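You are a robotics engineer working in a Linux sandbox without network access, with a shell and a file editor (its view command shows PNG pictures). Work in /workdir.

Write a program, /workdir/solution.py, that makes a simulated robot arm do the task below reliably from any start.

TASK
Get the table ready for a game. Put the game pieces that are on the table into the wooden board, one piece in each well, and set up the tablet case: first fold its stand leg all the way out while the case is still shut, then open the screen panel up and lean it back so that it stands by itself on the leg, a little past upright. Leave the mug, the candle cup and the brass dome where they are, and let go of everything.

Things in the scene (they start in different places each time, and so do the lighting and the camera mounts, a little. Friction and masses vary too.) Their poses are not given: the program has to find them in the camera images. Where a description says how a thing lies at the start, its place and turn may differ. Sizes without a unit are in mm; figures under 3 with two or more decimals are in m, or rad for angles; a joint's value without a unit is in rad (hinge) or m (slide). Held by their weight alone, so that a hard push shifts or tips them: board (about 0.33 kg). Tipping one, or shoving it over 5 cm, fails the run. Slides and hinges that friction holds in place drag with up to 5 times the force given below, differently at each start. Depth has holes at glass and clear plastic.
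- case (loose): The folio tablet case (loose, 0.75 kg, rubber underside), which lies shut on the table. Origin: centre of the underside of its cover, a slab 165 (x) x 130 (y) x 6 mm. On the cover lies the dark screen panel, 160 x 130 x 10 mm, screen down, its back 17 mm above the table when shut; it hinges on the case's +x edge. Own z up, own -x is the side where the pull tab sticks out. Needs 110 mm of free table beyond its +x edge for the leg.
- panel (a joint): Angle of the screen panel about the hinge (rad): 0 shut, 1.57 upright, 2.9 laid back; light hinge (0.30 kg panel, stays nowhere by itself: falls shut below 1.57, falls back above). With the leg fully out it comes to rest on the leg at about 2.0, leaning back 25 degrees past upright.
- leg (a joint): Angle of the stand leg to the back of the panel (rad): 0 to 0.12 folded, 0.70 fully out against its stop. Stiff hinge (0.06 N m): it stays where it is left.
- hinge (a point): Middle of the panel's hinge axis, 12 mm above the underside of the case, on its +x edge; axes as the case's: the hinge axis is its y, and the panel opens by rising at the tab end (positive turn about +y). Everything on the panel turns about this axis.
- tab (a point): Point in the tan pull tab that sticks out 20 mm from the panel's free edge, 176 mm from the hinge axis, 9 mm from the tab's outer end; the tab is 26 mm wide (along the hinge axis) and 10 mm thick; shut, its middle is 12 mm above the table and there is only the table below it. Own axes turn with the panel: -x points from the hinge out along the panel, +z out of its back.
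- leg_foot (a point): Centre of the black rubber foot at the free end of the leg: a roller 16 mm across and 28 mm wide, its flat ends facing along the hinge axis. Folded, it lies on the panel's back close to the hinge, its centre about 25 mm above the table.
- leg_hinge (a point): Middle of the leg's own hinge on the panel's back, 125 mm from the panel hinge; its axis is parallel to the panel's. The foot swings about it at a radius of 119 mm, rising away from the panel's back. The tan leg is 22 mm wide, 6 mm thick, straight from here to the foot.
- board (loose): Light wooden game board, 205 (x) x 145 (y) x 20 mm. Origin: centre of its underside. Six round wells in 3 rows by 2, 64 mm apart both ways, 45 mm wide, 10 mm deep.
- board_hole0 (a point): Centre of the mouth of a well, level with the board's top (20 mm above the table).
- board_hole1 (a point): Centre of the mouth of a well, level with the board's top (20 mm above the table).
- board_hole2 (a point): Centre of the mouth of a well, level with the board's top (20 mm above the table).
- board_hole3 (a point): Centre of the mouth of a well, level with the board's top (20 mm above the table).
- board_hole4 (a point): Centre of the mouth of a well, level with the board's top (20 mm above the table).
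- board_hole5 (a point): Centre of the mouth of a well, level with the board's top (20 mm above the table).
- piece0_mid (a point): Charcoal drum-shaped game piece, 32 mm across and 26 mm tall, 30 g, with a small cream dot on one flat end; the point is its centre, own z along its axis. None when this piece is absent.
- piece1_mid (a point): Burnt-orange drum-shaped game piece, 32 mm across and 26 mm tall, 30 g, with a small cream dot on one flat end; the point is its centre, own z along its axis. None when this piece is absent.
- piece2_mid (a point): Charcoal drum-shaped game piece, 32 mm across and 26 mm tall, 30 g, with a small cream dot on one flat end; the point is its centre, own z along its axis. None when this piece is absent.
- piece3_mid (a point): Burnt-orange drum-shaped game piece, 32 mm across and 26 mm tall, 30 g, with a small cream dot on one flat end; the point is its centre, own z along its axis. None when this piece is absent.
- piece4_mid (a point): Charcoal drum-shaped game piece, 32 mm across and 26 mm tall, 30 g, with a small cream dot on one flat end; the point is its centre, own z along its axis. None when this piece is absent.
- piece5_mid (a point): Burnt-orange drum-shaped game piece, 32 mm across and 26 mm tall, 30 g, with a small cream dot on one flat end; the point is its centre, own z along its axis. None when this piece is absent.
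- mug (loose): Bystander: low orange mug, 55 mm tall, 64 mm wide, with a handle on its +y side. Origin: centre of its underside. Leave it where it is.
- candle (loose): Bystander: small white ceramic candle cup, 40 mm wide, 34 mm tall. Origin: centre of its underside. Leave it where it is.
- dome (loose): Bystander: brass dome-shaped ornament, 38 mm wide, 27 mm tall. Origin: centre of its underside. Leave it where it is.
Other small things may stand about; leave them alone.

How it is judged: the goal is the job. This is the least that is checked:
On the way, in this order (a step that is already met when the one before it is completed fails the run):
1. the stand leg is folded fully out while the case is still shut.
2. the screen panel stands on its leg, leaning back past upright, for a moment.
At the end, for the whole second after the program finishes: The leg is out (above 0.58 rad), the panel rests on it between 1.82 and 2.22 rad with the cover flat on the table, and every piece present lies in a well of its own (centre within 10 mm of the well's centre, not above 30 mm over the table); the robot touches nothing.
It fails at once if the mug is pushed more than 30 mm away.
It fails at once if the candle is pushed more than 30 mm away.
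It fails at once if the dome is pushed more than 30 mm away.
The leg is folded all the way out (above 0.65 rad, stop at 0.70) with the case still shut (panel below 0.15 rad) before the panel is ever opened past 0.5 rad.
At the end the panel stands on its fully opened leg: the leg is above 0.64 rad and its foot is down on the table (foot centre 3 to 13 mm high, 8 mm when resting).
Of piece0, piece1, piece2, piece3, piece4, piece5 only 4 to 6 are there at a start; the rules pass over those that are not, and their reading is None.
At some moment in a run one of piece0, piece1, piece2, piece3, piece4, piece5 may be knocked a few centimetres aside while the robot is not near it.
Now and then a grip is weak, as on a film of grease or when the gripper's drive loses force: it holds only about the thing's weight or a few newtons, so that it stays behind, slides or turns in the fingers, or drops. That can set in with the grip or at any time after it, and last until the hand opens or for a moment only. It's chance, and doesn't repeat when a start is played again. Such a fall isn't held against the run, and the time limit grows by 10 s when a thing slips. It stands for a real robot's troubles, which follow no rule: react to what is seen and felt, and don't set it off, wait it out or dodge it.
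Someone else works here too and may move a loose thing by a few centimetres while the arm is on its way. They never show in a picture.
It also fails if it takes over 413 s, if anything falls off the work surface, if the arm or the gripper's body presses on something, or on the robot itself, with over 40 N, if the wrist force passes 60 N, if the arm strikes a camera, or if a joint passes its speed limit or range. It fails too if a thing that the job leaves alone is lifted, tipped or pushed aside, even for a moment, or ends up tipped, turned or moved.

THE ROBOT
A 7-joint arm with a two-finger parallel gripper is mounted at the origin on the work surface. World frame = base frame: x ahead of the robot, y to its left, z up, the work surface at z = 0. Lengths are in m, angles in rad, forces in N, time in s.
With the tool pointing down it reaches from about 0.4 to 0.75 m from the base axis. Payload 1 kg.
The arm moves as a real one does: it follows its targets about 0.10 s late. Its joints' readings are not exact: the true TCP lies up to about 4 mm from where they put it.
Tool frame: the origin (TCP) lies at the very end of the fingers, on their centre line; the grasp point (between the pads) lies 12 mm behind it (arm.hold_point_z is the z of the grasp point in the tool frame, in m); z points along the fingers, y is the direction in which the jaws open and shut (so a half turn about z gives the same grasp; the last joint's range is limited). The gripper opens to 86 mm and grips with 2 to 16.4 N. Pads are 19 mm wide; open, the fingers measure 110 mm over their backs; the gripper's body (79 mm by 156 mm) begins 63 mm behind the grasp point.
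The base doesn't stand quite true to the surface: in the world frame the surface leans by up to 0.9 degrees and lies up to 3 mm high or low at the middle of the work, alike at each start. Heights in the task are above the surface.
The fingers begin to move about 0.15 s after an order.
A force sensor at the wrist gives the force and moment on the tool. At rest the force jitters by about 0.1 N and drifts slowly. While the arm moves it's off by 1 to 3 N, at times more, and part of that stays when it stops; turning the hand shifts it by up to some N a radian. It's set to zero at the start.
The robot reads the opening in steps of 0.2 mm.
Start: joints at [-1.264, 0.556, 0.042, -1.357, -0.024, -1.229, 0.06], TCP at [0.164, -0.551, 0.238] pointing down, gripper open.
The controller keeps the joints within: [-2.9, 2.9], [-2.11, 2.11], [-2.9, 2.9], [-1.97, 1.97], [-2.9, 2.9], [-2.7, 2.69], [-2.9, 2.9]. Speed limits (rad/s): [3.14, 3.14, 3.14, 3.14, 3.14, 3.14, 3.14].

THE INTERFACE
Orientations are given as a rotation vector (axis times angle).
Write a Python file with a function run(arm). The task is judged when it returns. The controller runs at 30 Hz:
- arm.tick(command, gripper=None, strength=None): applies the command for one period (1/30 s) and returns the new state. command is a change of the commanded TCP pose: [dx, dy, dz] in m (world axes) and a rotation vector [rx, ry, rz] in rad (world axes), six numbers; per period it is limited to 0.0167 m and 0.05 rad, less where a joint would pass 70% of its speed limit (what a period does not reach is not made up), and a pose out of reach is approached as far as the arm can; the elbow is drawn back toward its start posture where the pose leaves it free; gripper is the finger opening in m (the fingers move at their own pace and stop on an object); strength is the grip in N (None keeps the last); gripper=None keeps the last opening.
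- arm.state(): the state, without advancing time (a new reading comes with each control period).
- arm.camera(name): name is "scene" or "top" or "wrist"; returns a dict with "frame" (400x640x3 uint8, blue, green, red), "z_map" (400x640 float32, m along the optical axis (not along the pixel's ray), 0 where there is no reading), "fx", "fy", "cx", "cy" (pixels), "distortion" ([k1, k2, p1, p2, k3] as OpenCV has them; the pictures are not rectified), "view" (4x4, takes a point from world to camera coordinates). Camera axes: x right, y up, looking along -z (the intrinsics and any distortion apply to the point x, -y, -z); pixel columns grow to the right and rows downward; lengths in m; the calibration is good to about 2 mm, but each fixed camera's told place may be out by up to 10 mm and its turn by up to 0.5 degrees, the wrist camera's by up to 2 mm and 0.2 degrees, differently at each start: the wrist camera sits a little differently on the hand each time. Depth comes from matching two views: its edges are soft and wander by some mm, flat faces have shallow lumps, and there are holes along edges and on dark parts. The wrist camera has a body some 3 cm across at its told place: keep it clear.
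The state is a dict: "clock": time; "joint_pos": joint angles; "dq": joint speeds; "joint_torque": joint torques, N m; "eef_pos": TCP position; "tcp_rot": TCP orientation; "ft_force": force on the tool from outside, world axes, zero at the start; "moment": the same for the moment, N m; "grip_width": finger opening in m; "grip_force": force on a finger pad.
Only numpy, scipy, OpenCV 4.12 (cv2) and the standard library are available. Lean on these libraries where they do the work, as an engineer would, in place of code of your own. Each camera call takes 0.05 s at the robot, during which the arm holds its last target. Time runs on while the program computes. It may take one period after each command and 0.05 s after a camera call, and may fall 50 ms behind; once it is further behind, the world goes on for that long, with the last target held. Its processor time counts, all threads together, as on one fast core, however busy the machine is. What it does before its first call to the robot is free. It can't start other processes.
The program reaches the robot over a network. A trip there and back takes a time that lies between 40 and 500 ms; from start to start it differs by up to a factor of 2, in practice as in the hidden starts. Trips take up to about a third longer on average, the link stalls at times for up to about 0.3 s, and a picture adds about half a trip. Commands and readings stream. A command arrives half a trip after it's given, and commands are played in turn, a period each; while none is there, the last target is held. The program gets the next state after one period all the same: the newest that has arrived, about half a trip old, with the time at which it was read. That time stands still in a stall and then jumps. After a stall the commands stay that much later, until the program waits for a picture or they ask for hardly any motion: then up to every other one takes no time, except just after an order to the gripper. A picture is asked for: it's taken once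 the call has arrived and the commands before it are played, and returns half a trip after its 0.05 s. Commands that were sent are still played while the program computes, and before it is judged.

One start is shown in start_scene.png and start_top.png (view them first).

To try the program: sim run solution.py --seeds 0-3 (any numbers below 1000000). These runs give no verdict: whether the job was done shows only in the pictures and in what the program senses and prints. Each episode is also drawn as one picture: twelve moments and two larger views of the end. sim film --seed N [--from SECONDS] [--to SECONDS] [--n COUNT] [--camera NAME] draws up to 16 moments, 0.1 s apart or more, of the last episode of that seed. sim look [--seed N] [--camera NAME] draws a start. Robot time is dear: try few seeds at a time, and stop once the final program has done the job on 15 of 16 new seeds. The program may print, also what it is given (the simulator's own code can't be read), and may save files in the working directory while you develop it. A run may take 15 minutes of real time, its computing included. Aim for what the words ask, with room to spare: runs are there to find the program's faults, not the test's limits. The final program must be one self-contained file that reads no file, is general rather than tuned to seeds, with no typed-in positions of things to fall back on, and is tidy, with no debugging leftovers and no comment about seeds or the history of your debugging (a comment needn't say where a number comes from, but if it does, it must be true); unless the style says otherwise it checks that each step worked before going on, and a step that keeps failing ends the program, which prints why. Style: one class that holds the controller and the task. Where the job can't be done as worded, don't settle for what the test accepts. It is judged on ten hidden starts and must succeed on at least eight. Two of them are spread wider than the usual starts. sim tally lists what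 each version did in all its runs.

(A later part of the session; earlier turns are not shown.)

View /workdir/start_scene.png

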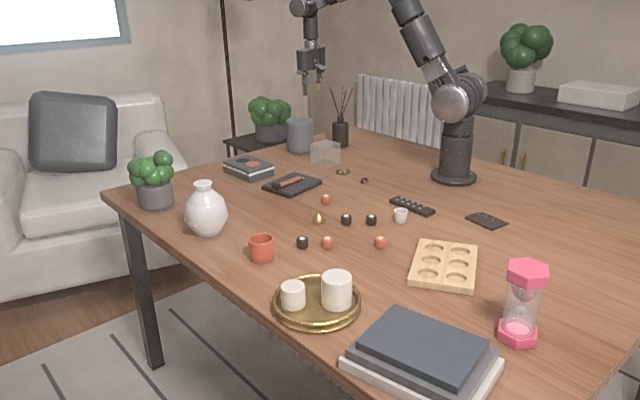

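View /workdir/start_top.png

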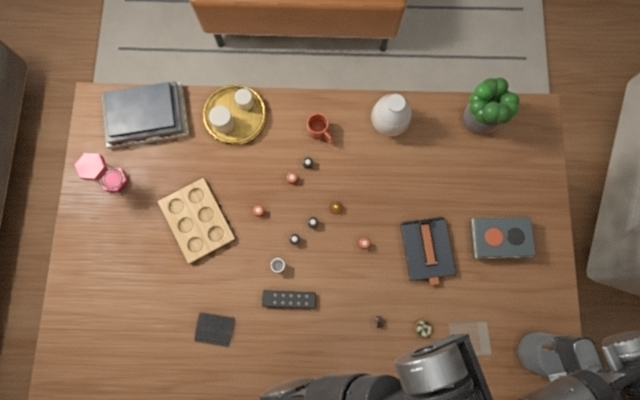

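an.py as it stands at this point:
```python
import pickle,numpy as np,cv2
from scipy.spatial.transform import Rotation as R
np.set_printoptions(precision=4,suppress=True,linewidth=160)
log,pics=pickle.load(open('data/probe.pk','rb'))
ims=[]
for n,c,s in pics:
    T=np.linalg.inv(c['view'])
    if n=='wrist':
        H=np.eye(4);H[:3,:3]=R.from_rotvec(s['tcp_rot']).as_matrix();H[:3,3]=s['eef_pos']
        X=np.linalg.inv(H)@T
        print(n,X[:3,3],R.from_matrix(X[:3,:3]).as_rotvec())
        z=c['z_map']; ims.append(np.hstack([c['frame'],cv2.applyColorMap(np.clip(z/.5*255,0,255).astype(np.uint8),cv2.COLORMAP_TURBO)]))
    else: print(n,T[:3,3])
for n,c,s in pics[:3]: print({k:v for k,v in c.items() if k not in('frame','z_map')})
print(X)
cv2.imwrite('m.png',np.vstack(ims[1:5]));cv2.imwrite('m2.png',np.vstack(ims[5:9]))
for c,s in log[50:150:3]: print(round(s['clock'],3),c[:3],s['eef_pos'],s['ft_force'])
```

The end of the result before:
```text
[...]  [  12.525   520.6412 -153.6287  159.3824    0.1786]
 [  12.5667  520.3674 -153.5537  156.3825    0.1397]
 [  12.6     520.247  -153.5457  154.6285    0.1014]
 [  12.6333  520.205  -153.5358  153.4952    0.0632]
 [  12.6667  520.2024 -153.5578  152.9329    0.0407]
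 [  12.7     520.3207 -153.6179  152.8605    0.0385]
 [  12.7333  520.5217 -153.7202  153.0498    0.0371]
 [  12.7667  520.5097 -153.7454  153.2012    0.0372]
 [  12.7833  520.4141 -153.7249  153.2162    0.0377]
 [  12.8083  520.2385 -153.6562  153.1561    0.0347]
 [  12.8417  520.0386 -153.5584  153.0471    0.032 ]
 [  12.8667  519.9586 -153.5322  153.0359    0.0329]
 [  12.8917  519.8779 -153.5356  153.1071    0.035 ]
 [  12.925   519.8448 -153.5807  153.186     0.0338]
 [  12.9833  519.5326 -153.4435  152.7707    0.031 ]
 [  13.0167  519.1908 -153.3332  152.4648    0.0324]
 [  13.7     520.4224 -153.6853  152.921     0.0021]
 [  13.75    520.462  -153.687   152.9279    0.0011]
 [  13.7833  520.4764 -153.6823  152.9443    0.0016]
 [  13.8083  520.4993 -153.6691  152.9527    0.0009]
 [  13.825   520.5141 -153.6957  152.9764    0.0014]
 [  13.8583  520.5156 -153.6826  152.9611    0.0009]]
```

```bash
cd /workdir; cat > solution.py <<'E'
"""Seat the game pieces in the board, then stand the tablet case on its leg.

Everything is located with the wrist camera. A flat thing's pose is (x, y, yaw) on the
table, and heights are measured from the table plane that is fitted in each picture.
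"""
from types import SimpleNamespace

import cv2
import numpy as np
from scipy import ndimage
from scipy.optimize import least_squares
from scipy.spatial.transform import Rotation

# Robot
RATE = 30
DOWN = Rotation.from_rotvec([np.pi, 0, 0])   # tool pointing down, camera toward +x
UP = np.array([0.0, 0.0, 1.0])
SHOULDER = np.array([0.0, 0.0, 0.282])
TOOL_LENGTH = 0.309                          # wrist centre to TCP
REACH = (0.44, 0.78)                         # comfortable shoulder-to-wrist distances
WIDE_OPEN = 0.086
SURVEY_RADIUS, SURVEY_HEIGHT = 0.60, 0.33
HOVER = 0.10

# Height maps
CELL = 0.002
ORIGIN = np.array([0.10, -0.75])
SHAPE = (450, 750)
GRID = np.stack(np.indices(SHAPE), -1) * CELL + ORIGIN

# Board and pieces
BOARD_HALF, BOARD_TOP = (0.1025, 0.0725), 0.020
WELLS = np.array([(x, y) for x in (-0.064, 0.0, 0.064) for y in (-0.032, 0.032)])
WELL_RADIUS, WELL_FLOOR = 0.0225, 0.010
PIECE_WIDTH, PIECE_HEIGHT = 0.032, 0.026
GRIP_HEIGHT = 0.012                          # fingertips above a held piece's underside

# Case, in its own frame
CASE_HALF, PANEL_TOP = (0.0825, 0.065), 0.017
HINGE = np.array([0.0825, 0.0, 0.012])
LEG_HINGE = np.array([-0.0425, 0.0, 0.021])
LEG_LENGTH, FOOT_LEAD = 0.119, 0.034         # the foot's centre leads the leg by this angle
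LEG_STOP, LEG_ENOUGH = 0.70, 0.675
PANEL_REST = 2.0
TAB_RADIUS = 0.179                           # the tab pivots in the pads this far from the hinge
PINCH = 0.005                                # pivot's distance behind the fingertips


class TaskError(Exception):
    """A step kept failing."""


def wrap(angle):
    return (angle + np.pi) % (2 * np.pi) - np.pi


def about_z(angle):
    return Rotation.from_rotvec(angle * UP)


def azimuth(point):
    return np.arctan2(point[1], point[0])


def turn(points, angle):
    c, s = np.cos(angle), np.sin(angle)
    return np.asarray(points) @ np.array([[c, s], [-s, c]])


def to_table(pose, points):
    return turn(points, pose[2]) + pose[:2]


def to_own(pose, points):
    return turn(points - pose[:2], -pose[2])


def box_distance(points, half, centre=(0.0, 0.0)):
    """Signed distance of 2D points from an axis-aligned rectangle."""
    gap = np.abs(points - centre) - half
    return np.linalg.norm(np.maximum(gap, 0), axis=-1) + np.minimum(gap.max(-1), 0)


def ease(duration):
    """Smooth progress from 0 to 1, one value per period, at most 1.6 times its mean rate."""
    count = max(int(duration * RATE), 10)
    return (1 - np.cos(np.pi * np.arange(1, count + 1) / count)) / 2


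def table_normal(plane):
    normal = np.array([-plane[0], -plane[1], 1.0])
    return normal / np.linalg.norm(normal)


def to_world(plane, xy, height):
    """World points that lie at the given heights over table points."""
    xy = np.asarray(xy)
    foot = np.concatenate([xy, (xy @ plane[:2] + plane[2])[..., None]], -1)
    return foot + np.asarray(height)[..., None] * table_normal(plane)


def fit_table(points, guess):
    """Plane z = ax + by + c through the table's points, its slope held loosely to the guess."""
    rows = np.c_[points[:, :2], np.ones(len(points))]
    plane, bands = (np.zeros(3), (0.02, 0.01, 0.005, 0.003)) if guess is None else (guess, (0.007, 0.003))
    for band in bands:
        near = np.abs(rows @ plane - points[:, 2]) < band
        if near.sum() < 100:
            break
        plane = np.linalg.lstsq(np.vstack([rows[near], np.eye(3)[:2]]),
                                np.r_[points[near, 2], plane[:2]], rcond=None)[0]
    return plane


def read_picture(shot, state, plane, holding):
    """Turn a wrist picture into heights over the table, per pixel and per map cell."""
    matrix = np.array([[shot["fx"], 0, shot["cx"]], [0, shot["fy"], shot["cy"]], [0, 0, 1]])
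    depth = cv2.medianBlur(shot["z_map"], 3)
    pixels = np.indices(depth.shape)[::-1].reshape(2, -1).T.astype(np.float32)
    rays = cv2.undistortPoints(pixels[:, None], matrix, shot["distortion"]).reshape(*depth.shape, 2)
    camera = np.linalg.inv(shot["view"])
    points = np.dstack([rays[..., 0] * depth, -rays[..., 1] * depth, -depth]) @ camera[:3, :3].T + camera[:3, 3]

    tool = (points - state["eef_pos"]) @ Rotation.from_rotvec(state["tcp_rot"]).as_matrix()
    hand = (depth > 0) & (np.abs(tool[..., 0]) < 0.026) & (tool[..., 2] < (0.022 if holding else 0.005))
    hand &= np.abs(tool[..., 1]) < np.where(tool[..., 2] < -0.06, 0.1, state["grip_width"] / 2 + 0.02)
    valid = (depth > 0) & (cv2.dilate(hand.astype(np.uint8), np.ones((15, 15))) == 0)

    plane = fit_table(points[valid][::20], plane)
    height = points[..., 2] - points[..., :2] @ plane[:2] - plane[2]
    xy = points[..., :2] - height[..., None] * table_normal(plane)[:2]
    cell = np.rint((xy - ORIGIN) / CELL).astype(int)
    valid &= (height > -0.02) & (cell >= 0).all(-1) & (cell < SHAPE).all(-1)

    index, size = np.ravel_multi_index(cell[valid].T, SHAPE), SHAPE[0] * SHAPE[1]
    count = np.bincount(index, minlength=size)
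    means = [np.bincount(index, layer[valid], size) / np.maximum(count, 1)
             for layer in (height, *np.moveaxis(shot["frame"], -1, 0))]
    tops = np.zeros(size)
    np.maximum.at(tops, index, height[valid])
    return SimpleNamespace(
        shot=shot, matrix=matrix, eye=camera[:3, 3], plane=plane, valid=valid, xy=xy, height=height,
        known=count.reshape(SHAPE) > 0, tops=tops.reshape(SHAPE), relief=means[0].reshape(SHAPE),
        colour=np.stack(means[1:], -1).reshape(*SHAPE, 3))


def merge_maps(views):
    """One map in which each cell comes from the view that saw it from nearest overhead."""
    cost = [np.where(v.known, np.linalg.norm(GRID - v.eye[:2], axis=-1), np.inf) for v in views]
    pick = (np.argmin(cost, 0), *np.indices(SHAPE))
    return SimpleNamespace(**{name: np.stack([getattr(v, name) for v in views])[pick]
                              for name in ("known", "relief", "colour")})


def warmth(colour):
    return (colour[..., 2] - colour[..., 0]) / (colour[..., 2] + colour[..., 0] + 1)


def match_shape(chart, found, template, near):
    """Coarse pose at which a template (a function of own x, y) best covers the found cells."""
    step, half = 2 * CELL, 36
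    evidence = np.where(chart.known, np.where(found, 1, -1), 0).astype(np.float32)
    evidence = cv2.blur(evidence, (3, 3))[::2, ::2]
    places = GRID[::2, ::2]
    if near is None:
        yaws, allowed = np.arange(-np.pi, np.pi, 0.07), True
    else:
        yaws, allowed = near[2] + np.arange(-8, 9) * 0.06, np.linalg.norm(places - near[:2], axis=-1) < 0.1
    patch = (np.stack(np.indices((2 * half + 1,) * 2), -1) - half) * step
    best, pose = 0.0, None
    for yaw in yaws:
        kernel = template(turn(patch, -yaw)).astype(np.float32)
        hits = cv2.filter2D((evidence > 0) * evidence, -1, np.maximum(kernel, 0), borderType=cv2.BORDER_CONSTANT)
        score = cv2.filter2D(evidence, -1, kernel, borderType=cv2.BORDER_CONSTANT)
        score = np.where(allowed & (hits > 0.15 * np.maximum(kernel, 0).sum()), score, 0)
        peak = np.unravel_index(score.argmax(), score.shape)
        if score[peak] > best:
            best, pose = score[peak], np.r_[places[peak], yaw]
    return pose


def board_template(own):
    edge = box_distance(own, BOARD_HALF)
    well = np.linalg.norm(own[..., None, :] - WELLS, axis=-1).min(-1) < WELL_RADIUS
    return np.where(edge < 0, np.where(well, -1, 1), np.where(edge < 0.014, -1, 0))


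def case_template(own):
    edge = box_distance(own, CASE_HALF)
    leg = (np.abs(own[..., 1]) < 0.012) & (own[..., 0] > LEG_HINGE[0])
    return np.where(edge < 0, np.where(leg, -1, 1), np.where(edge < 0.014, -1, 0))


def straight_edges(*segments):
    """Rows (x, y, nx, ny) along segments that are given anticlockwise, the normals outward."""
    rows = []
    for start, end in np.array(segments):
        length = np.linalg.norm(end - start)
        normal = turn((end - start) / length, -np.pi / 2)
        rows += [np.r_[point, normal] for point in np.linspace(start, end, int(length / 0.004))]
    return np.array(rows)


def fit_edges(view, image, usable, pose, edges, top, facing):
    """Refine a pose so that its edges lie where the image falls most steeply outward.

    An edge is seen at height `top`, or at height `facing` if its wall faces the camera.
    Returns None if too few edge points agree.
    """
    to_camera = np.diag([1.0, -1.0, -1.0]) @ view.shot["view"][:3]
    for span in (0.012, 0.007, 0.005):
        offsets = np.arange(-span, span + 1e-6, 0.0004)
        normals = turn(edges[:, 2:], pose[2])
        points = to_table(pose, edges[:, :2])
        height = np.where(((view.eye[:2] - points) * normals).sum(1) > 0, facing, top)
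        lines = points[:, None] + offsets[:, None] * normals[:, None]
        seen = to_world(view.plane, lines, height[:, None]).reshape(-1, 3) @ to_camera[:, :3].T + to_camera[:, 3]
        pixels = cv2.projectPoints(seen, np.zeros(3), np.zeros(3), view.matrix, view.shot["distortion"])[0]
        pixels = pixels.reshape(len(edges), -1, 2).transpose(2, 0, 1)[::-1]
        good = ndimage.map_coordinates(usable.astype(float), pixels, order=1).min(1) > 0.99
        fall = -ndimage.gaussian_filter1d(ndimage.map_coordinates(image, pixels, order=1), 2.5, order=1, mode="nearest")
        if good.sum() < 25:
            return None
        good &= fall.max(1) > 0.3 * np.median(fall.max(1)[good])
        found = lines[np.arange(len(edges)), fall.argmax(1)][good]

        def misfit(trial):
            return ((to_own(trial, found) - edges[good, :2]) * edges[good, 2:]).sum(1)

        pose = least_squares(misfit, pose, loss="cauchy", f_scale=span / 5, x_scale=[1, 1, 10]).x
    agreed = edges[good][np.abs(misfit(pose)) < 0.002, 2:]
    return pose if (agreed ** 2).sum(0).min() > 6 and len(agreed) > 0.5 * good.sum() else None


def rough_board(chart, near=None):
    found = (np.abs(chart.relief - BOARD_TOP) < 0.004) & (warmth(chart.colour) > 0.1)
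    return match_shape(chart, found, board_template, near)


def rough_case(chart, near=None):
    found = (np.abs(chart.relief - PANEL_TOP) < 0.005) & (warmth(chart.colour) < 0.1)
    return match_shape(chart, found, case_template, near)


def find_board(view, near):
    pose = rough_board(view, near)
    if pose is None:
        return None
    x, y = np.array(BOARD_HALF) - 0.008
    a, b = BOARD_HALF
    sides = straight_edges([(-x, -b), (x, -b)], [(a, -y), (a, y)], [(x, b), (-x, b)], [(-a, y), (-a, -y)])
    spokes = np.array([(np.cos(t), np.sin(t)) for t in np.arange(24) * np.pi / 12])
    rims = np.vstack([np.c_[well + WELL_RADIUS * spokes, -spokes] for well in WELLS])
    facing = np.r_[np.full(len(sides), BOARD_TOP / 2), np.full(len(rims), (BOARD_TOP + WELL_FLOOR) / 2)]
    usable = view.valid & (view.height < BOARD_TOP + 0.003)
    return fit_edges(view, view.height, usable, pose, np.vstack([sides, rims]), BOARD_TOP, facing)


def find_case(view, near):
    """Pose of the shut case, from the colour edges of the panel's sides and free edge."""
    pose = rough_case(view, near)
    if pose is None:
        return None
    a, b = CASE_HALF
    edges = straight_edges([(0.005 - a, -b), (a - 0.012, -b)], [(a - 0.012, b), (0.005 - a, b)],
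                           [(-a, b - 0.005), (-a, 0.018)], [(-a, -0.018), (-a, 0.005 - b)])
    frame = view.shot["frame"].astype(float)
    usable = view.valid & (view.height < PANEL_TOP + 0.005)
    return fit_edges(view, frame[..., 0] - frame[..., 2], usable, pose, edges, PANEL_TOP, 0.0)


def slope_angle(x, z):
    """Direction (0 to pi from +x toward +z) of the line through most of the points."""
    line = cv2.fitLine(np.c_[x, z].astype(np.float32) * 1000, cv2.DIST_WELSCH, 0, 0.01, 0.001).ravel()
    return np.arctan2(line[1], line[0]) % np.pi


def leg_angle(view, case):
    """Angle of the leg on the shut case, or None if it is hidden."""
    own, height = to_own(case, view.xy[view.valid]), view.height[view.valid]
    along = np.hypot(own[:, 0] - LEG_HINGE[0], height - LEG_HINGE[2])
    leg = (np.abs(own[:, 1]) < 0.004) & (own[:, 0] > LEG_HINGE[0]) & (height > 0.021)
    leg &= (along > 0.015) & (along < 0.095)
    if leg.sum() < 100 or np.ptp(along[leg]) < 0.04:
        return None
    return wrap(2 * slope_angle(own[leg, 0], height[leg])) / 2


def panel_angle(view, case):
    """Angle of the raised panel, or None if nothing of it stands up."""
    own, height = to_own(case, view.xy[view.valid]), view.height[view.valid]
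    side = np.abs(own[:, 1])
    panel = (side > 0.03) & (side < 0.05) & (np.abs(own[:, 0] - 0.1) < 0.1) & (height > 0.06) & (height < 0.15)
    if panel.sum() < 300:
        return None
    return np.pi - slope_angle(own[panel, 0], height[panel])


def find_pieces(chart):
    """Charcoal or orange lumps of a piece's size that stand clear of their surroundings."""
    def mean_over(inner, outer):
        radius = np.linalg.norm(np.indices((29, 29)) - 14, axis=0) * CELL
        kernel = ((radius >= inner) & (radius <= outer)).astype(float)
        share = cv2.filter2D(chart.known.astype(float), -1, kernel / kernel.sum())
        return cv2.filter2D(chart.relief * chart.known, -1, kernel / kernel.sum()) / np.maximum(share, 0.01), share

    (core, seen), (ring, _) = mean_over(0, 0.012), mean_over(0.02, 0.027)
    rise = np.where((seen > 0.6) & (core > 0.018) & (core < 0.056), core - ring, 0)
    peaks = np.argwhere((rise > 0.009) & (rise == ndimage.maximum_filter(rise, 11)))
    pieces = []
    for i, j in peaks:
        window = np.s_[max(i - 18, 0):i + 19, max(j - 18, 0):j + 19]
        known = chart.known[window]
        piece = describe_lump(GRID[i, j], GRID[window][known], chart.relief[window][known], chart.colour[window][known])
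        if piece and all(np.linalg.norm(piece.xy - other.xy) > 0.02 for other in pieces):
            pieces.append(piece)
    return pieces


def describe_lump(centre, xy, height, colour):
    """Centre, top and attitude of a lump if it is a game piece, else None."""
    top = np.percentile(height[np.linalg.norm(xy - centre, axis=1) < 0.012], 75)
    for _ in range(4):
        weight = np.clip(height - top + 0.009, 0, 0.005) * (np.linalg.norm(xy - centre, axis=1) < 0.019)
        centre = np.average(xy, axis=0, weights=weight + 1e-12)
    radius = np.linalg.norm(xy - centre, axis=1)
    cap, band = radius < 0.011, (radius > 0.009) & (radius < 0.014)
    if min(cap.sum(), band.sum()) < 40:
        return None
    u, v = (xy[cap] - centre).T
    fit = np.linalg.lstsq(np.c_[np.ones_like(u), u, v, u * u / 2, u * v, v * v / 2], height[cap], rcond=None)[0]
    bend, axes = np.linalg.eigh(-np.array([[fit[3], fit[4]], [fit[4], fit[5]]]))
    blue, green, red = np.median(colour[band], axis=0)
    charcoal = max(blue, green, red) < 105 and red - blue < 30
    orange = red - blue > 0.3 * red and green - blue < 0.32 * (red - blue)
    if not (charcoal or orange) or not 0.022 < fit[0] < 0.056 or bend[0] < -25:
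        return None
    lying = bend[1] - bend[0] > 35
    return SimpleNamespace(xy=centre, top=fit[0], tilt=np.hypot(fit[1], fit[2]), bend=bend,
                           axis=azimuth(axes[:, 0]) if lying else None)


def is_seated(piece, board):
    offset = np.linalg.norm(to_table(board, WELLS) - piece.xy, axis=1).min()
    size = PIECE_HEIGHT if piece.axis is None else PIECE_WIDTH
    return offset < 0.009 and piece.top < WELL_FLOOR + size + 0.003 and piece.tilt < 0.2


def well_is_empty(view, well):
    inside = view.known & (np.linalg.norm(GRID - well, axis=-1) < 0.018)
    return inside.sum() > 100 and np.percentile(view.relief[inside], 95) < BOARD_TOP - 0.002


def plan_tilt(points, axis, most=0.6, sweep=False):
    """Smallest tilts about a level axis, at a path's start and end, that keep it in reach."""
    choices = np.arange(-0.8, 0.81, 0.05)
    pairs = np.array([(a, b) for a in choices if -0.61 < a < most + 0.01 for b in (choices if sweep else [a])])
    tilts = pairs[:, :1] + np.diff(pairs) * np.linspace(0, 1, len(points))
    wrists = points + TOOL_LENGTH * (np.cos(tilts)[..., None] * UP + np.sin(tilts)[..., None] * np.cross(axis, UP))
    span = np.linalg.norm(wrists - SHOULDER, axis=-1)
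    excess = np.abs(span - np.clip(span, *REACH)).max(1)
    return pairs[np.argmin(100 * excess + np.abs(pairs) @ [1.5, 1.0])]


def hand_rotation(points, yaw):
    """Downward orientation at a yaw, leaning radially only if the points' reach needs it."""
    points = np.atleast_2d(points)
    axis = about_z(azimuth(points[0])).apply([0, 1, 0])
    return Rotation.from_rotvec(plan_tilt(points, axis)[0] * axis) * about_z(yaw) * DOWN


class TableSetter:
    """Controller and task."""

    def __init__(self, arm):
        self.arm = arm
        self.state = arm.state()
        self.plane = self.board = self.case = None
        self.tops = np.zeros(SHAPE)          # obstacle heights
        self.piece_count = 0
        self.adopt_pose()

    # Motion

    def adopt_pose(self):
        self.position = np.array(self.state["eef_pos"])
        self.rotation = Rotation.from_rotvec(self.state["tcp_rot"])

    def force(self):
        return np.array(self.state["ft_force"])

    def hold(self, periods, **gripper):
        for _ in range(periods):
            self.state = self.arm.tick(np.zeros(6), **gripper)

    def follow(self, poses, limit=None, abort=None):
        """Stream poses. With a force limit, also wait for arrival; False if stopped early."""
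        before = self.force()

        def stopped():
            pressed = limit is not None and np.linalg.norm(self.force() - before) > limit
            return pressed or (abort is not None and abort())

        for position, rotation in poses:
            step = np.r_[position - self.position, (rotation * self.rotation.inv()).as_rotvec()]
            self.state = self.arm.tick(step)
            self.position, self.rotation = position, rotation
            if stopped():
                return False
        if limit is not None:
            calm = 0
            for _ in range(45):
                self.hold(1)
                if stopped():
                    return False
                near = np.linalg.norm(self.state["eef_pos"] - self.position) < 0.003
                calm = calm + 1 if near and np.abs(self.state["dq"]).max() < 0.05 else 0
                if calm > 5:
                    break
        return True

    def path(self, position, rotation, speed):
        """Poses that swing about the base and keep the last joint clear of its limits."""
        ends = []
        for p, r in ((self.position, self.rotation), (position, rotation)):
            twist = (about_z(-azimuth(p)) * r * DOWN.inv()).as_rotvec()
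            ends.append(np.r_[np.hypot(p[0], p[1]), azimuth(p), p[2], twist])
        change = ends[1] - ends[0]
        duration = 1.6 * max(np.linalg.norm(position - self.position) / speed,
                             (np.linalg.norm(change[3:]) + abs(change[1])) / 1.3, 0.25)
        for share in ease(duration):
            radius, angle, z, *twist = ends[0] + share * change
            yield (np.array([radius * np.cos(angle), radius * np.sin(angle), z]),
                   about_z(angle) * Rotation.from_rotvec(twist) * DOWN)

    def move(self, position, rotation=None, speed=0.2, limit=None):
        return self.follow(list(self.path(position, self.rotation if rotation is None else rotation, speed)), limit)

    def withdraw(self, distance, speed=0.12):
        self.move(self.position - self.rotation.apply([0, 0, distance]), speed=speed)

    def travel(self, position, rotation, speed=0.3):
        """Go to a pose, rising first as far as the things along the way require."""
        route = np.array([p[:2] for p, _ in self.path(position, rotation, 0.5)])
        tall = self.tops > 0.02
        gap = np.linalg.norm(GRID[tall][::3, None] - route[::2], axis=-1).min(1)
        needed = self.tops[tall][::3] + np.where(gap < 0.07, 0.04, np.where(gap < 0.11, -0.04, -1.0))
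        level = max(needed.max(initial=0.0), HOVER - 0.01)
        if self.position[2] < level - 0.005:
            self.move(np.r_[self.position[:2], level])
        self.move(np.r_[position[:2], max(position[2], level)], rotation, speed)
        if position[2] < level:
            self.move(position)

    def set_jaws(self, width, strength=None):
        """Open or close the gripper, wait until it has stopped, and return the opening."""
        start = last = self.state["grip_width"]
        since = self.state["clock"]
        self.hold(1, gripper=width, strength=strength)
        for _ in range(75):
            self.hold(1)
            now = self.state["grip_width"]
            if abs(now - last) > 0.0003:
                last, since = now, self.state["clock"]
            if abs(now - width) < 0.0015 or (abs(now - start) > 0.002 and self.state["clock"] - since > 0.25):
                break
        return self.state["grip_width"]

    def holding(self):
        return self.state["grip_width"] > 0.02

    # Seeing

    def look(self, holding=False):
        self.hold(12)
        shot = self.arm.camera("wrist")
        self.state = self.arm.state()
        self.adopt_pose()
        view = read_picture(shot, self.state, self.plane, holding)
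        self.plane = view.plane
        # A tall thing may reach out of the picture, so only low cells are ever lowered.
        self.tops = np.where(view.known & (self.tops < 0.06), view.tops, np.maximum(self.tops, view.tops))
        return view

    def survey(self):
        """Map the whole work area afresh and return the pieces in it."""
        self.move(np.r_[self.position[:2], SURVEY_HEIGHT])
        self.hold(1, gripper=WIDE_OPEN)
        self.tops[:] = 0
        views = []
        for angle in np.array([-0.66, -0.22, 0.22, 0.66]) * (1 if self.position[1] < 0 else -1):
            heading = about_z(angle)
            self.move(heading.apply([SURVEY_RADIUS, 0, SURVEY_HEIGHT]),
                      heading * Rotation.from_rotvec([0, -0.2, 0]) * DOWN, 0.35)
            views.append(self.look())
        chart = merge_maps(views)
        self.board = rough_board(chart)
        if self.case is None:
            self.case = rough_case(chart)
        if self.board is None or self.case is None:
            raise TaskError("the board or the case is not to be seen")
        return find_pieces(chart)

    def inspect_board(self, holding=False):
        """Locate the board exactly from above and return the view."""
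        for height in (0.15, 0.20, 0.26):
            position = to_world(self.plane, self.board[:2], height)
            yaw = azimuth(position) + wrap(2 * (self.board[2] + np.pi / 2 - azimuth(position))) / 2
            self.travel(position, hand_rotation(position, yaw), 0.2 if holding else 0.3)
            view = self.look(holding)
            board = find_board(view, self.board)
            if board is not None:
                self.board = board
                return view
        raise TaskError("the board could not be located")

    def clearance(self, xy, tip, yaw, opening, ignore):
        """Room around the fingers and the hand when the fingertips are at height `tip`."""
        near = (self.tops > tip - 0.002) & ~ignore
        own, above = to_own(np.r_[xy, yaw], GRID[near]), self.tops[near] - tip
        half = np.c_[np.full(len(own), 0.01), opening / 2 + np.where(above < 0.022, 0.008, 0.014)]
        body = box_distance(own[above > 0.065], (0.063, 0.08), (0.023, 0.0))
        return min(box_distance(own, half).min(initial=1.0), body.min(initial=1.0))

    def choose_grip(self, xy, tip, axis=None):
        """The (yaw, opening, clearance) with most room around a piece at a place."""
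        distance = np.linalg.norm(GRID - xy, axis=-1)
        ignore = (distance < 0.022) | (distance > 0.14)
        heading = azimuth(xy)
        if axis is None:
            options = [(offset, 0.002 * abs(offset)) for offset in np.arange(-9, 10) * 0.2]
        else:
            options = [(wrap(axis + k * np.pi / 2 - heading), 0.0 if k % 2 else 0.007) for k in range(4)]
            options = [(offset, cost + 0.001 * abs(offset)) for offset, cost in options if abs(offset) < 2.2]
        rated = []
        for opening, narrow_cost in ((0.048, 0.0), (0.040, 0.006)):
            for offset, cost in options:
                room = self.clearance(xy, tip, heading + offset, opening, ignore)
                rated.append((min(room, 0.015) - cost - narrow_cost - (room < 0), heading + offset, opening, room))
        return max(rated)[1:]

    # Pieces

    def pick(self, piece):
        """Grip a piece and lift it. Each look must confirm the last before the hand goes lower."""
        low = False
        for attempt in range(6):
            tip = piece.top - (PIECE_HEIGHT if piece.axis is None else PIECE_WIDTH + 0.001) + GRIP_HEIGHT
            if box_distance(to_own(self.board, piece.xy), BOARD_HALF) < 0:
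                tip = max(tip, BOARD_TOP + 0.0045)
            yaw, opening, room = self.choose_grip(piece.xy, tip, piece.axis)
            grasp, hover = to_world(self.plane, [piece.xy] * 2, [tip, HOVER])
            rotation = hand_rotation([grasp, hover], yaw)
            above = grasp - rotation.apply([0, 0, 0.035])
            if attempt and room < 0:
                print("no room for the fingers at", piece.xy.round(3))
                return False
            if low and np.linalg.norm(above - self.position) < 0.006:
                break
            if attempt == 0 or np.linalg.norm((above - self.position)[:2]) > 0.04 or low:
                self.hold(1, gripper=WIDE_OPEN)
                self.travel(hover, rotation)
                low = False
            else:
                self.hold(1, gripper=opening)
                self.move(hover, rotation)
                self.move(above, speed=0.12)
                grip_rotation, low = rotation, True
            seen = find_pieces(self.look())
            seen = [p for p in seen if np.linalg.norm(p.xy - piece.xy) < 0.1 and not is_seated(p, self.board)]
            if not seen:
                print("no loose piece near", piece.xy.round(3))
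                return False
            piece = min(seen, key=lambda p, last=piece: np.linalg.norm(p.xy - last.xy))
        else:
            return False

        self.hold(1, gripper=opening)
        self.move(above, rotation, speed=0.05)
        if not self.move(grasp, speed=0.04, limit=7):
            print("the fingers met something on the way to a piece")
            self.withdraw(0.04)
            return False
        if not 0.022 < self.set_jaws(0.0, 12) < 0.0365:
            print("what the fingers closed on is not a piece")
            self.set_jaws(opening)
            self.withdraw(0.05)
            return False
        self.move(hover, speed=0.12)
        return True

    def place(self):
        """Set the held piece down in an empty well."""
        for _ in range(3):
            view = self.inspect_board(holding=True)
            if not self.holding():
                print("the piece slipped out of the fingers")
                return False
            tip = WELL_FLOOR + GRIP_HEIGHT + 0.002
            wells = to_table(self.board, WELLS)
            empty = [i for i, well in enumerate(wells) if well_is_empty(view, well)]
            if not empty:
                continue
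            grips = {i: self.choose_grip(wells[i], tip + 0.002) for i in empty}
            index = max(empty, key=lambda i: (min(grips[i][2], 0.005), -abs(np.linalg.norm(wells[i]) - 0.6)))
            seat, hover = to_world(self.plane, [wells[index]] * 2, [tip, HOVER])
            rotation = hand_rotation([seat, hover], grips[index][0])
            self.travel(hover, rotation, 0.2)
            self.move(seat - rotation.apply([0, 0, 0.04]), speed=0.12)

            board = find_board(self.look(holding=True), self.board)
            if board is None:
                continue
            self.board, well = board, to_table(board, WELLS[index])
            if np.linalg.norm(well - wells[index]) > 0.008 or not self.holding():
                continue
            seat = to_world(self.plane, well, tip)
            self.move(seat - rotation.apply([0, 0, 0.03]), rotation, speed=0.06)
            if not self.move(seat, speed=0.035, limit=8):
                print("the piece touched down early")
                self.withdraw(0.03)
                if self.state["eef_pos"][2] > seat[2] + 0.006:
                    continue
            self.set_jaws(0.042)
            self.withdraw(0.06)
            return True
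        raise TaskError("a piece could not be set into a well")

    def seat_pieces(self):
        """Seat loose pieces until a fresh survey shows every piece in a well."""
        for _ in range(6):
            pieces = self.survey()
            view = self.inspect_board()
            close = find_pieces(view)
            pieces = close + [p for p in pieces if all(np.linalg.norm(p.xy - c.xy) > 0.02 for c in close)]
            loose = [p for p in pieces if not is_seated(p, self.board)]
            print(f"{len(pieces) - len(loose)} pieces seated, {len(loose)} loose")
            if not loose:
                return
            for piece in sorted(loose, key=lambda p: np.linalg.norm(p.xy - self.board[:2])):
                if self.pick(piece):
                    self.place()
        raise TaskError("some pieces are still not in a well")

    # Case

    def case_points(self, own):
        own = np.asarray(own)
        return to_world(self.plane, to_table(self.case, own[..., :2]), own[..., 2])

    def case_yaw(self):
        """Hand yaw that puts the jaws along the hinge axis."""
        heading = azimuth(self.case)
        return heading + wrap(2 * (self.case[2] - heading)) / 2

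    def inspect_case(self):
        """Locate the shut case exactly from above and return its leg's angle."""
        self.hold(1, gripper=WIDE_OPEN)
        for height in (0.17, 0.22, 0.28):
            position = to_world(self.plane, self.case[:2], height)
            self.travel(position, hand_rotation(position, self.case_yaw()))
            view = self.look()
            case = find_case(view, self.case)
            if case is not None:
                self.case = case
                angle = leg_angle(view, case)
                if angle is not None:
                    return angle
        raise TaskError("the shut case could not be located")

    def swing(self, arc, strength, speed):
        """Pinch the case at the start of an arc in its own frame, carry that point along, let go."""
        yaw, planned = self.case_yaw(), self.case
        shares = np.linspace(0, 1, 15)
        axis = about_z(self.case[2]).apply([0, 1, 0])
        tilts = plan_tilt(self.case_points(arc(shares)), axis, most=0.25, sweep=True)

        def pose(share, back=0.0):
            tilt = Rotation.from_rotvec(np.interp(share, [0, 1], tilts) * axis)
            rotation = about_z(self.case[2] - planned[2]) * tilt * about_z(yaw) * DOWN
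            return self.case_points(arc(share)) + rotation.apply([0, 0, PINCH - back]), rotation

        self.hold(1, gripper=0.042)
        self.travel(*pose(0.0, 0.08))
        self.move(*pose(0.0, 0.045), speed=0.1)
        case = find_case(self.look(), self.case)
        if case is None:
            return False
        self.case = case
        if np.linalg.norm(pose(0.0, 0.045)[0] - self.position) > 0.01:
            print("the case has moved")
            return False
        self.move(*pose(0.0, 0.025), speed=0.06)
        done = self.move(*pose(0.0), speed=0.025, limit=7)
        if done:
            done = 0.023 < self.set_jaws(0.0, strength) < 0.031
        if done:
            length = np.linalg.norm(np.diff(arc(shares), axis=0), axis=1).sum()
            poses = [pose(share) for share in ease(1.6 * length / speed)]
            done = self.follow(poses, limit=25, abort=lambda: not self.holding())
        self.set_jaws(0.046)
        self.withdraw(0.06)
        return done

    def fold_leg_out(self):
        for attempt in range(6):
            start = self.inspect_case()
            print(f"leg at {start:.3f} rad")
            if start > LEG_ENOUGH:
                return
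            end = LEG_STOP + 0.025 + 0.01 * attempt

            def arc(share):
                angle = FOOT_LEAD + max(start, 0.0) + share * (end - max(start, 0.0))
                return LEG_HINGE + LEG_LENGTH * np.stack([np.cos(angle), 0 * angle, np.sin(angle)], -1)

            if not self.swing(arc, 9, 0.05):
                print("the pull on the leg was cut short")
        raise TaskError("the leg does not fold out")

    def open_panel(self):
        """Swing the panel onto its leg; True if it is then seen standing there."""
        def arc(share):
            angle = share * (PANEL_REST - 0.015)
            return HINGE + TAB_RADIUS * np.stack([-np.cos(angle), 0 * angle, np.sin(angle)], -1)

        if not self.swing(arc, 16, 0.08):
            print("the pull on the tab was cut short")
        return self.panel_stands()

    def panel_stands(self):
        """True if the panel leans at the angle that a fully opened leg gives, False if it is shut."""
        self.hold(1, gripper=WIDE_OPEN)
        position = self.case_points([0.05, 0.0, 0.27])
        self.move(np.r_[self.position[:2], max(self.position[2], 0.25)])
        self.move(position, hand_rotation(position, self.case_yaw()))
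        angle = panel_angle(self.look(), self.case)
        if angle is None:
            return False
        print(f"panel at {angle:.3f} rad")
        if abs(angle - PANEL_REST) > 0.08:
            raise TaskError("the panel is open but does not rest on the fully opened leg")
        return True

    def set_up_case(self):
        for _ in range(5):
            self.fold_leg_out()
            if self.open_panel():
                return
        raise TaskError("the panel does not stay open")

    def run(self):
        # Pieces go first: they may lie where the leg lands, and the raised panel is in the way.
        self.seat_pieces()
        self.set_up_case()
        self.seat_pieces()


def run(arm):
    setter = TableSetter(arm)
    try:
        setter.run()
        print("done")
    except TaskError as error:
        print("giving up:", error)
E
cat > wrap.py <<'E'

# ---- dev wrapper ----
import pickle, builtins, time as _t
class _Rec:
    def __init__(s,arm): s.a=arm;s.log=[];s.pics=[];s.hold_point_z=arm.hold_point_z;s.t=0
    def state(s): return s.a.state()
    def tick(s,c,gripper=None,strength=None):
        st=s.a.tick(c,gripper=gripper,strength=strength);s.t=st['clock'];s.log.append((np.array(c),gripper,st,s.T.position.copy()));return st
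    def camera(s,n):
        c=s.a.camera(n);s.pics.append((c,s.a.state()));return c
def run(arm):
    global print
    r=_Rec(arm);T=r.T=TableSetter(r)
    print=lambda *a:builtins.print(f'[{r.t:.1f} p{len(r.pics)-1}]',*a)
    try:
        MODE(T);print('done')
    except TaskError as e: print('giving up',e)
    finally:
        name=f'/workdir/data/r_{_t.time():.0f}_{int(r.pics[0][0]["fx"]*1000)}.pk'
        pickle.dump((r.log,r.pics),open(name,'wb'));print(name)
E
cat > dev.sh <<'E'
#!/bin/bash
# dev.sh seeds mode-file
cat solution.py wrap.py > dev.py; if [ -n "$2" ]; then cat $2 >> dev.py; else echo "MODE=lambda T:T.run()" >> dev.py; fi
sim run dev.py --seeds $1
E
chmod +x dev.sh
cat > m_look.py <<'E'
def MODE(T):
    for p in T.survey(): print(p)
    print(T.board,T.case)
    T.inspect_board();print(T.board)
    print(T.inspect_case(),T.case)
E
time ./dev.sh 2-5 m_look.py
```

```text
seed 2: ran (23.51 s, 2.7 s of it while the program computed)
  peaks (forces smoothed over 0.04 s; joint_speed as a share of its limit): {'wrist_N': 2.88, 'joint_speed': 0.23}; upsets: ['case was moved 19 mm at 20.1 s']
  printed:
    [9.9 p3] namespace(xy=array([0.443652  , 0.00761658]), top=np.float64(0.02644326955669807), tilt=np.float64(0.032557239149464075), bend=array([18.37991389, 33.71086601]), axis=None)
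    [9.9 p3] namespace(xy=array([0.47428669, 0.26844266]), top=np.float64(0.03585654991847617), tilt=np.float64(0.0480515415698298), bend=array([ 12.7998248 , 205.52341665]), axis=np.float64(2.943729982355044))
    [9.9 p3] namespace(xy=array([0.5266399 , 0.13636895]), top=np.float64(0.026320713158588596), tilt=np.float64(0.00460543283154765), bend=array([11.80638709, 19.15911496]), axis=None)
    [9.9 p3] namespace(xy=array([0.60735708, 0.57142581]), top=np.float64(0.028276806607013615), tilt=np.float64(0.6172154954536677), bend=array([147.12418358, 434.88094565]), axis=np.float64(-1.3813766496372906))
    [9.9 p3] namespace(xy=array([ 0.64357883, -0.04500568]), top=np.float64(0.026456603639361104), tilt=np.float64(0.026068984199750997), bend=array([ 9.43597155, 16.16121967]), axis=None)
    [9.9 p3] namespace(xy=array([ 0.68405587, -0.17452552]), top=np.float64(0.02672773481564112), tilt=np.float64(0.024886251657730923), bend=array([ 5.79705028, 18.85774275]), axis=None)
    [9.9 p3] namespace(xy=array([ 0.75431908, -0.03179769]), top=np.float64(0.051687087929966125), tilt=np.float64(1.038297706809962), bend=array([ 87.40483388, 703.88056646]), axis=np.float64(-2.7775258714549182))
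    [9.9 p3] namespace(xy=array([ 0.75716779, -0.0064111 ]), top=np.float64(0.04765527444723393), tilt=np.float64(0.2557053405182076), bend=array([ -7.32903217, 716.49706233]), axis=np.float64(-1.7992385815222725))
    [9.9 p3] namespace(xy=array([ 0.81163136, -0.01432387]), top=np.float64(0.046404313930491194), tilt=np.float64(1.8635350811951852), bend=array([ -8.19650895, 699.08963643]), axis=np.float64(-1.5942324838176087))
    [9.9 p3] [ 0.472      -0.138      -3.07159265] [ 0.492       0.338      -1.81159265]
    [15.8 p4] [ 0.47471969 -0.13385738 -3.07960976]
    [20.8 p5] 0.021126509 [ 0.51196638  0.33310672 -1.84113073]
    [20.8 p5] done
    [20.8 p5] /workdir/data/r_1799219694_409535.pk
seed 3: ran (20.01 s, 2.74 s of it while the program computed)
  peaks (forces smoothed over 0.04 s; joint_speed as a share of its limit): {'wrist_N': 1.32, 'joint_speed': 0.34}; upsets: ['case was moved 25 mm at 16.5 s']
  printed:
    [9.5 p3] namespace(xy=array([ 0.35620085, -0.23349908]), top=np.float64(0.044874441436248955), tilt=np.float64(0.17012825280179023), bend=array([ 30.59308025, 260.1564856 ]), axis=np.float64(2.6331239664901025))
    [9.5 p3] namespace(xy=array([ 0.52806676, -0.5899429 ]), top=np.float64(0.04567653564628724), tilt=np.float64(0.005244140299725095), bend=array([4.08309095, 6.55731711]), axis=None)
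    [9.5 p3] namespace(xy=array([ 0.53039072, -0.01050246]), top=np.float64(0.026741301512288963), tilt=np.float64(0.045619136150938475), bend=array([15.58023932, 24.10315028]), axis=None)
    [9.5 p3] namespace(xy=array([ 0.5736119 , -0.58875999]), top=np.float64(0.04502961313734116), tilt=np.float64(0.01225005632931466), bend=array([-2.81777991,  2.32541887]), axis=None)
    [9.5 p3] namespace(xy=array([0.63866102, 0.0175454 ]), top=np.float64(0.026767755661935497), tilt=np.float64(0.013506710277525678), bend=array([12.44929955, 20.16734511]), axis=None)
    [9.5 p3] namespace(xy=array([ 0.6580693 , -0.08382905]), top=np.float64(0.026764648516480725), tilt=np.float64(0.05930169506545458), bend=array([ 7.60877765, 22.39054143]), axis=None)
    [9.5 p3] namespace(xy=array([0.68966262, 0.10457408]), top=np.float64(0.026288400751871156), tilt=np.float64(0.026058291655435228), bend=array([-4.55033505,  7.75854143]), axis=None)
    [9.5 p3] namespace(xy=array([ 0.69447878, -0.13704994]), top=np.float64(0.02665288780448161), tilt=np.float64(0.03877928768100694), bend=array([ 1.62517903, 11.74249032]), axis=None)
    [9.5 p3] namespace(xy=array([0.78524067, 0.0025776 ]), top=np.float64(0.0466320970039465), tilt=np.float64(0.20489281244671384), bend=array([  5.59667392, 685.56479852]), axis=np.float64(-1.7628684203580933))
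    [9.5 p3] namespace(xy=array([0.83810251, 0.01037915]), top=np.float64(0.048203798583572044), tilt=np.float64(1.6017889204273295), bend=array([ 60.02548112, 650.46682603]), axis=np.float64(-1.0221386207063399))
    [9.5 p3] [ 0.432       0.23       -3.07159265] [ 0.4        -0.174      -2.23159265]
    [14.2 p4] [ 0.43592047  0.22963832 -3.06303926]
    [17.6 p5] 0.09138143 [ 0.38970169 -0.15398103 -2.19153532]
    [17.6 p5] done
    [17.6 p5] /workdir/data/r_1799219692_409535.pk
seed 4: ran (23.66 s, 2.8 s of it while the program computed)
  peaks (forces smoothed over 0.04 s; joint_speed as a share of its limit): {'wrist_N': 4.28, 'joint_speed': 0.18}
  printed:
    [9.6 p3] namespace(xy=array([ 0.38362344, -0.63793805]), top=np.float64(0.04490298560089691), tilt=np.float64(0.01999636777282785), bend=array([-1.83542305,  4.49843304]), axis=None)
    [9.6 p3] namespace(xy=array([ 0.38457857, -0.60629098]), top=np.float64(0.044727251988471745), tilt=np.float64(0.014657758802294273), bend=array([-7.64088587, -5.97570459]), axis=None)
    [9.6 p3] namespace(xy=array([ 0.38632966, -0.57867879]), top=np.float64(0.04511101768615289), tilt=np.float64(0.03437596121537084), bend=array([-6.56911422,  0.19502023]), axis=None)
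    [9.6 p3] namespace(xy=array([0.39713808, 0.22942501]), top=np.float64(0.04634884255283915), tilt=np.float64(0.12847944701933162), bend=array([ 19.31195364, 237.4566386 ]), axis=np.float64(-1.3059956276883204))
    [9.6 p3] namespace(xy=array([0.42919207, 0.23728768]), top=np.float64(0.033754271652900854), tilt=np.float64(0.1271588859559636), bend=array([-8.96839237, 57.44821014]), axis=np.float64(-2.9104644223349796))
    [9.6 p3] namespace(xy=array([ 0.45810082, -0.64291471]), top=np.float64(0.04490081745715804), tilt=np.float64(0.009420092447447301), bend=array([-5.94318973,  0.63630161]), axis=None)
    [9.6 p3] namespace(xy=array([ 0.46107383, -0.58776816]), top=np.float64(0.04534916004593984), tilt=np.float64(0.03288605814072563), bend=array([ 1.62201867, 12.51414165]), axis=None)
    [9.6 p3] namespace(xy=array([0.48263207, 0.06917942]), top=np.float64(0.026547885246963106), tilt=np.float64(0.0784736252901991), bend=array([ 5.07827418, 16.46784515]), axis=None)
    [9.6 p3] namespace(xy=array([ 0.48446936, -0.12374071]), top=np.float64(0.026651627370461253), tilt=np.float64(0.041561382916461435), bend=array([ 9.06140077, 26.61833289]), axis=None)
    [9.6 p3] namespace(xy=array([ 0.51353403, -0.06466565]), top=np.float64(0.026426736240652258), tilt=np.float64(0.04360623195681338), bend=array([ 9.52511092, 18.14225734]), axis=None)
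    [9.6 p3] namespace(xy=array([ 0.5758808 , -0.02861577]), top=np.float64(0.026275868729246962), tilt=np.float64(0.05476869599138326), bend=array([10.24955501, 13.89594263]), axis=None)
    [9.6 p3] namespace(xy=array([0.60304056, 0.07976471]), top=np.float64(0.02677569402801974), tilt=np.float64(0.03424238908943896), bend=array([14.08434971, 20.2676419 ]), axis=None)
    [9.6 p3] namespace(xy=array([ 0.67175044, -0.04059626]), top=np.float64(0.02666105783888857), tilt=np.float64(0.0407177445656297), bend=array([17.13368693, 24.81935142]), axis=None)
    [9.6 p3] namespace(xy=array([ 0.72708658, -0.00220845]), top=np.float64(0.05039819835503114), tilt=np.float64(0.12903745126168775), bend=array([107.5699654 , 771.79926812]), axis=np.float64(-1.3272894325277693))
    [9.6 p3] namespace(xy=array([ 0.74189478, -0.02527616]), top=np.float64(0.049800786375190816), tilt=np.float64(0.6768282270890034), bend=array([270.58549396, 540.80779284]), axis=np.float64(-1.3985604318042881))
    [9.6 p3] namespace(xy=array([0.78164182, 0.00426589]), top=np.float64(0.043372916330803264), tilt=np.float64(1.7401380026316455), bend=array([ -2.57461025, 738.53153748]), axis=np.float64(-1.6903066648418885))
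    [9.6 p3] [ 0.46       -0.362       2.59840735] [ 0.468       0.246      -2.93159265]
    [16.7 p4] [ 0.458303   -0.36062248  2.61224958]
    [21.3 p5] 0.113182664 [ 0.46866587  0.2474178  -2.93404026]
    [21.3 p5] done
    [21.3 p5] /workdir/data/r_1799219693_409535.pk
seed 5: ran (20.1 s, 2.86 s of it while the program computed)
  peaks (forces smoothed over 0.04 s; joint_speed as a share of its limit): {'wrist_N': 1.69, 'joint_speed': 0.27}
  printed:
    [9.5 p3] namespace(xy=array([ 0.48141536, -0.05727775]), top=np.float64(0.026627462940150372), tilt=np.float64(0.05875453667183389), bend=array([ 4.69769282, 13.08207756]), axis=None)
    [9.5 p3] namespace(xy=array([ 0.51047808, -0.16266451]), top=np.float64(0.043201996228393276), tilt=np.float64(0.1853279096708902), bend=array([ -1.54741286, 283.49613357]), axis=np.float64(-1.0567768003040348))
    [9.5 p3] namespace(xy=array([0.54460698, 0.0609929 ]), top=np.float64(0.026531949392554665), tilt=np.float64(0.0339453037462589), bend=array([10.94054286, 14.31856966]), axis=None)
    [9.5 p3] namespace(xy=array([ 0.56380488, -0.07650706]), top=np.float64(0.026696938691736852), tilt=np.float64(0.04503475027810243), bend=array([10.51857517, 14.95946672]), axis=None)
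    [9.5 p3] namespace(xy=array([0.63208752, 0.03800453]), top=np.float64(0.02664080200201475), tilt=np.float64(0.021443607808697498), bend=array([14.91212432, 29.82820436]), axis=None)
    [9.5 p3] namespace(xy=array([0.75938235, 0.04269916]), top=np.float64(0.04636067776091505), tilt=np.float64(0.8692447542924342), bend=array([180.02074179, 482.62887234]), axis=np.float64(-1.5998739335777719))
    [9.5 p3] namespace(xy=array([0.8070326 , 0.03519634]), top=np.float64(0.0433318184446855), tilt=np.float64(0.10251813072272602), bend=array([176.6888022 , 952.65857464]), axis=np.float64(-2.1649308148560054))
    [9.5 p3] [0.604      0.182      2.80840735] [ 0.452      -0.202       0.56840735]
    [14.2 p4] [0.60285328 0.18305196 2.81852958]
    [17.7 p5] 0.0780648 [ 0.45368588 -0.20225117  0.61695302]
    [17.7 p5] done
    [17.7 p5] /workdir/data/r_1799219691_409535.pk
seed 2 drawn, picture: /workdir/pics/film_5_2.png
seed 3 drawn, picture: /workdir/pics/film_5_3.png
seed 4 drawn, picture: /workdir/pics/film_5_4.png
seed 5 drawn, picture: /workdir/pics/film_5_5.png
4 run

real	0m22.099s
user	0m0.023s
sys	0m0.020s
```

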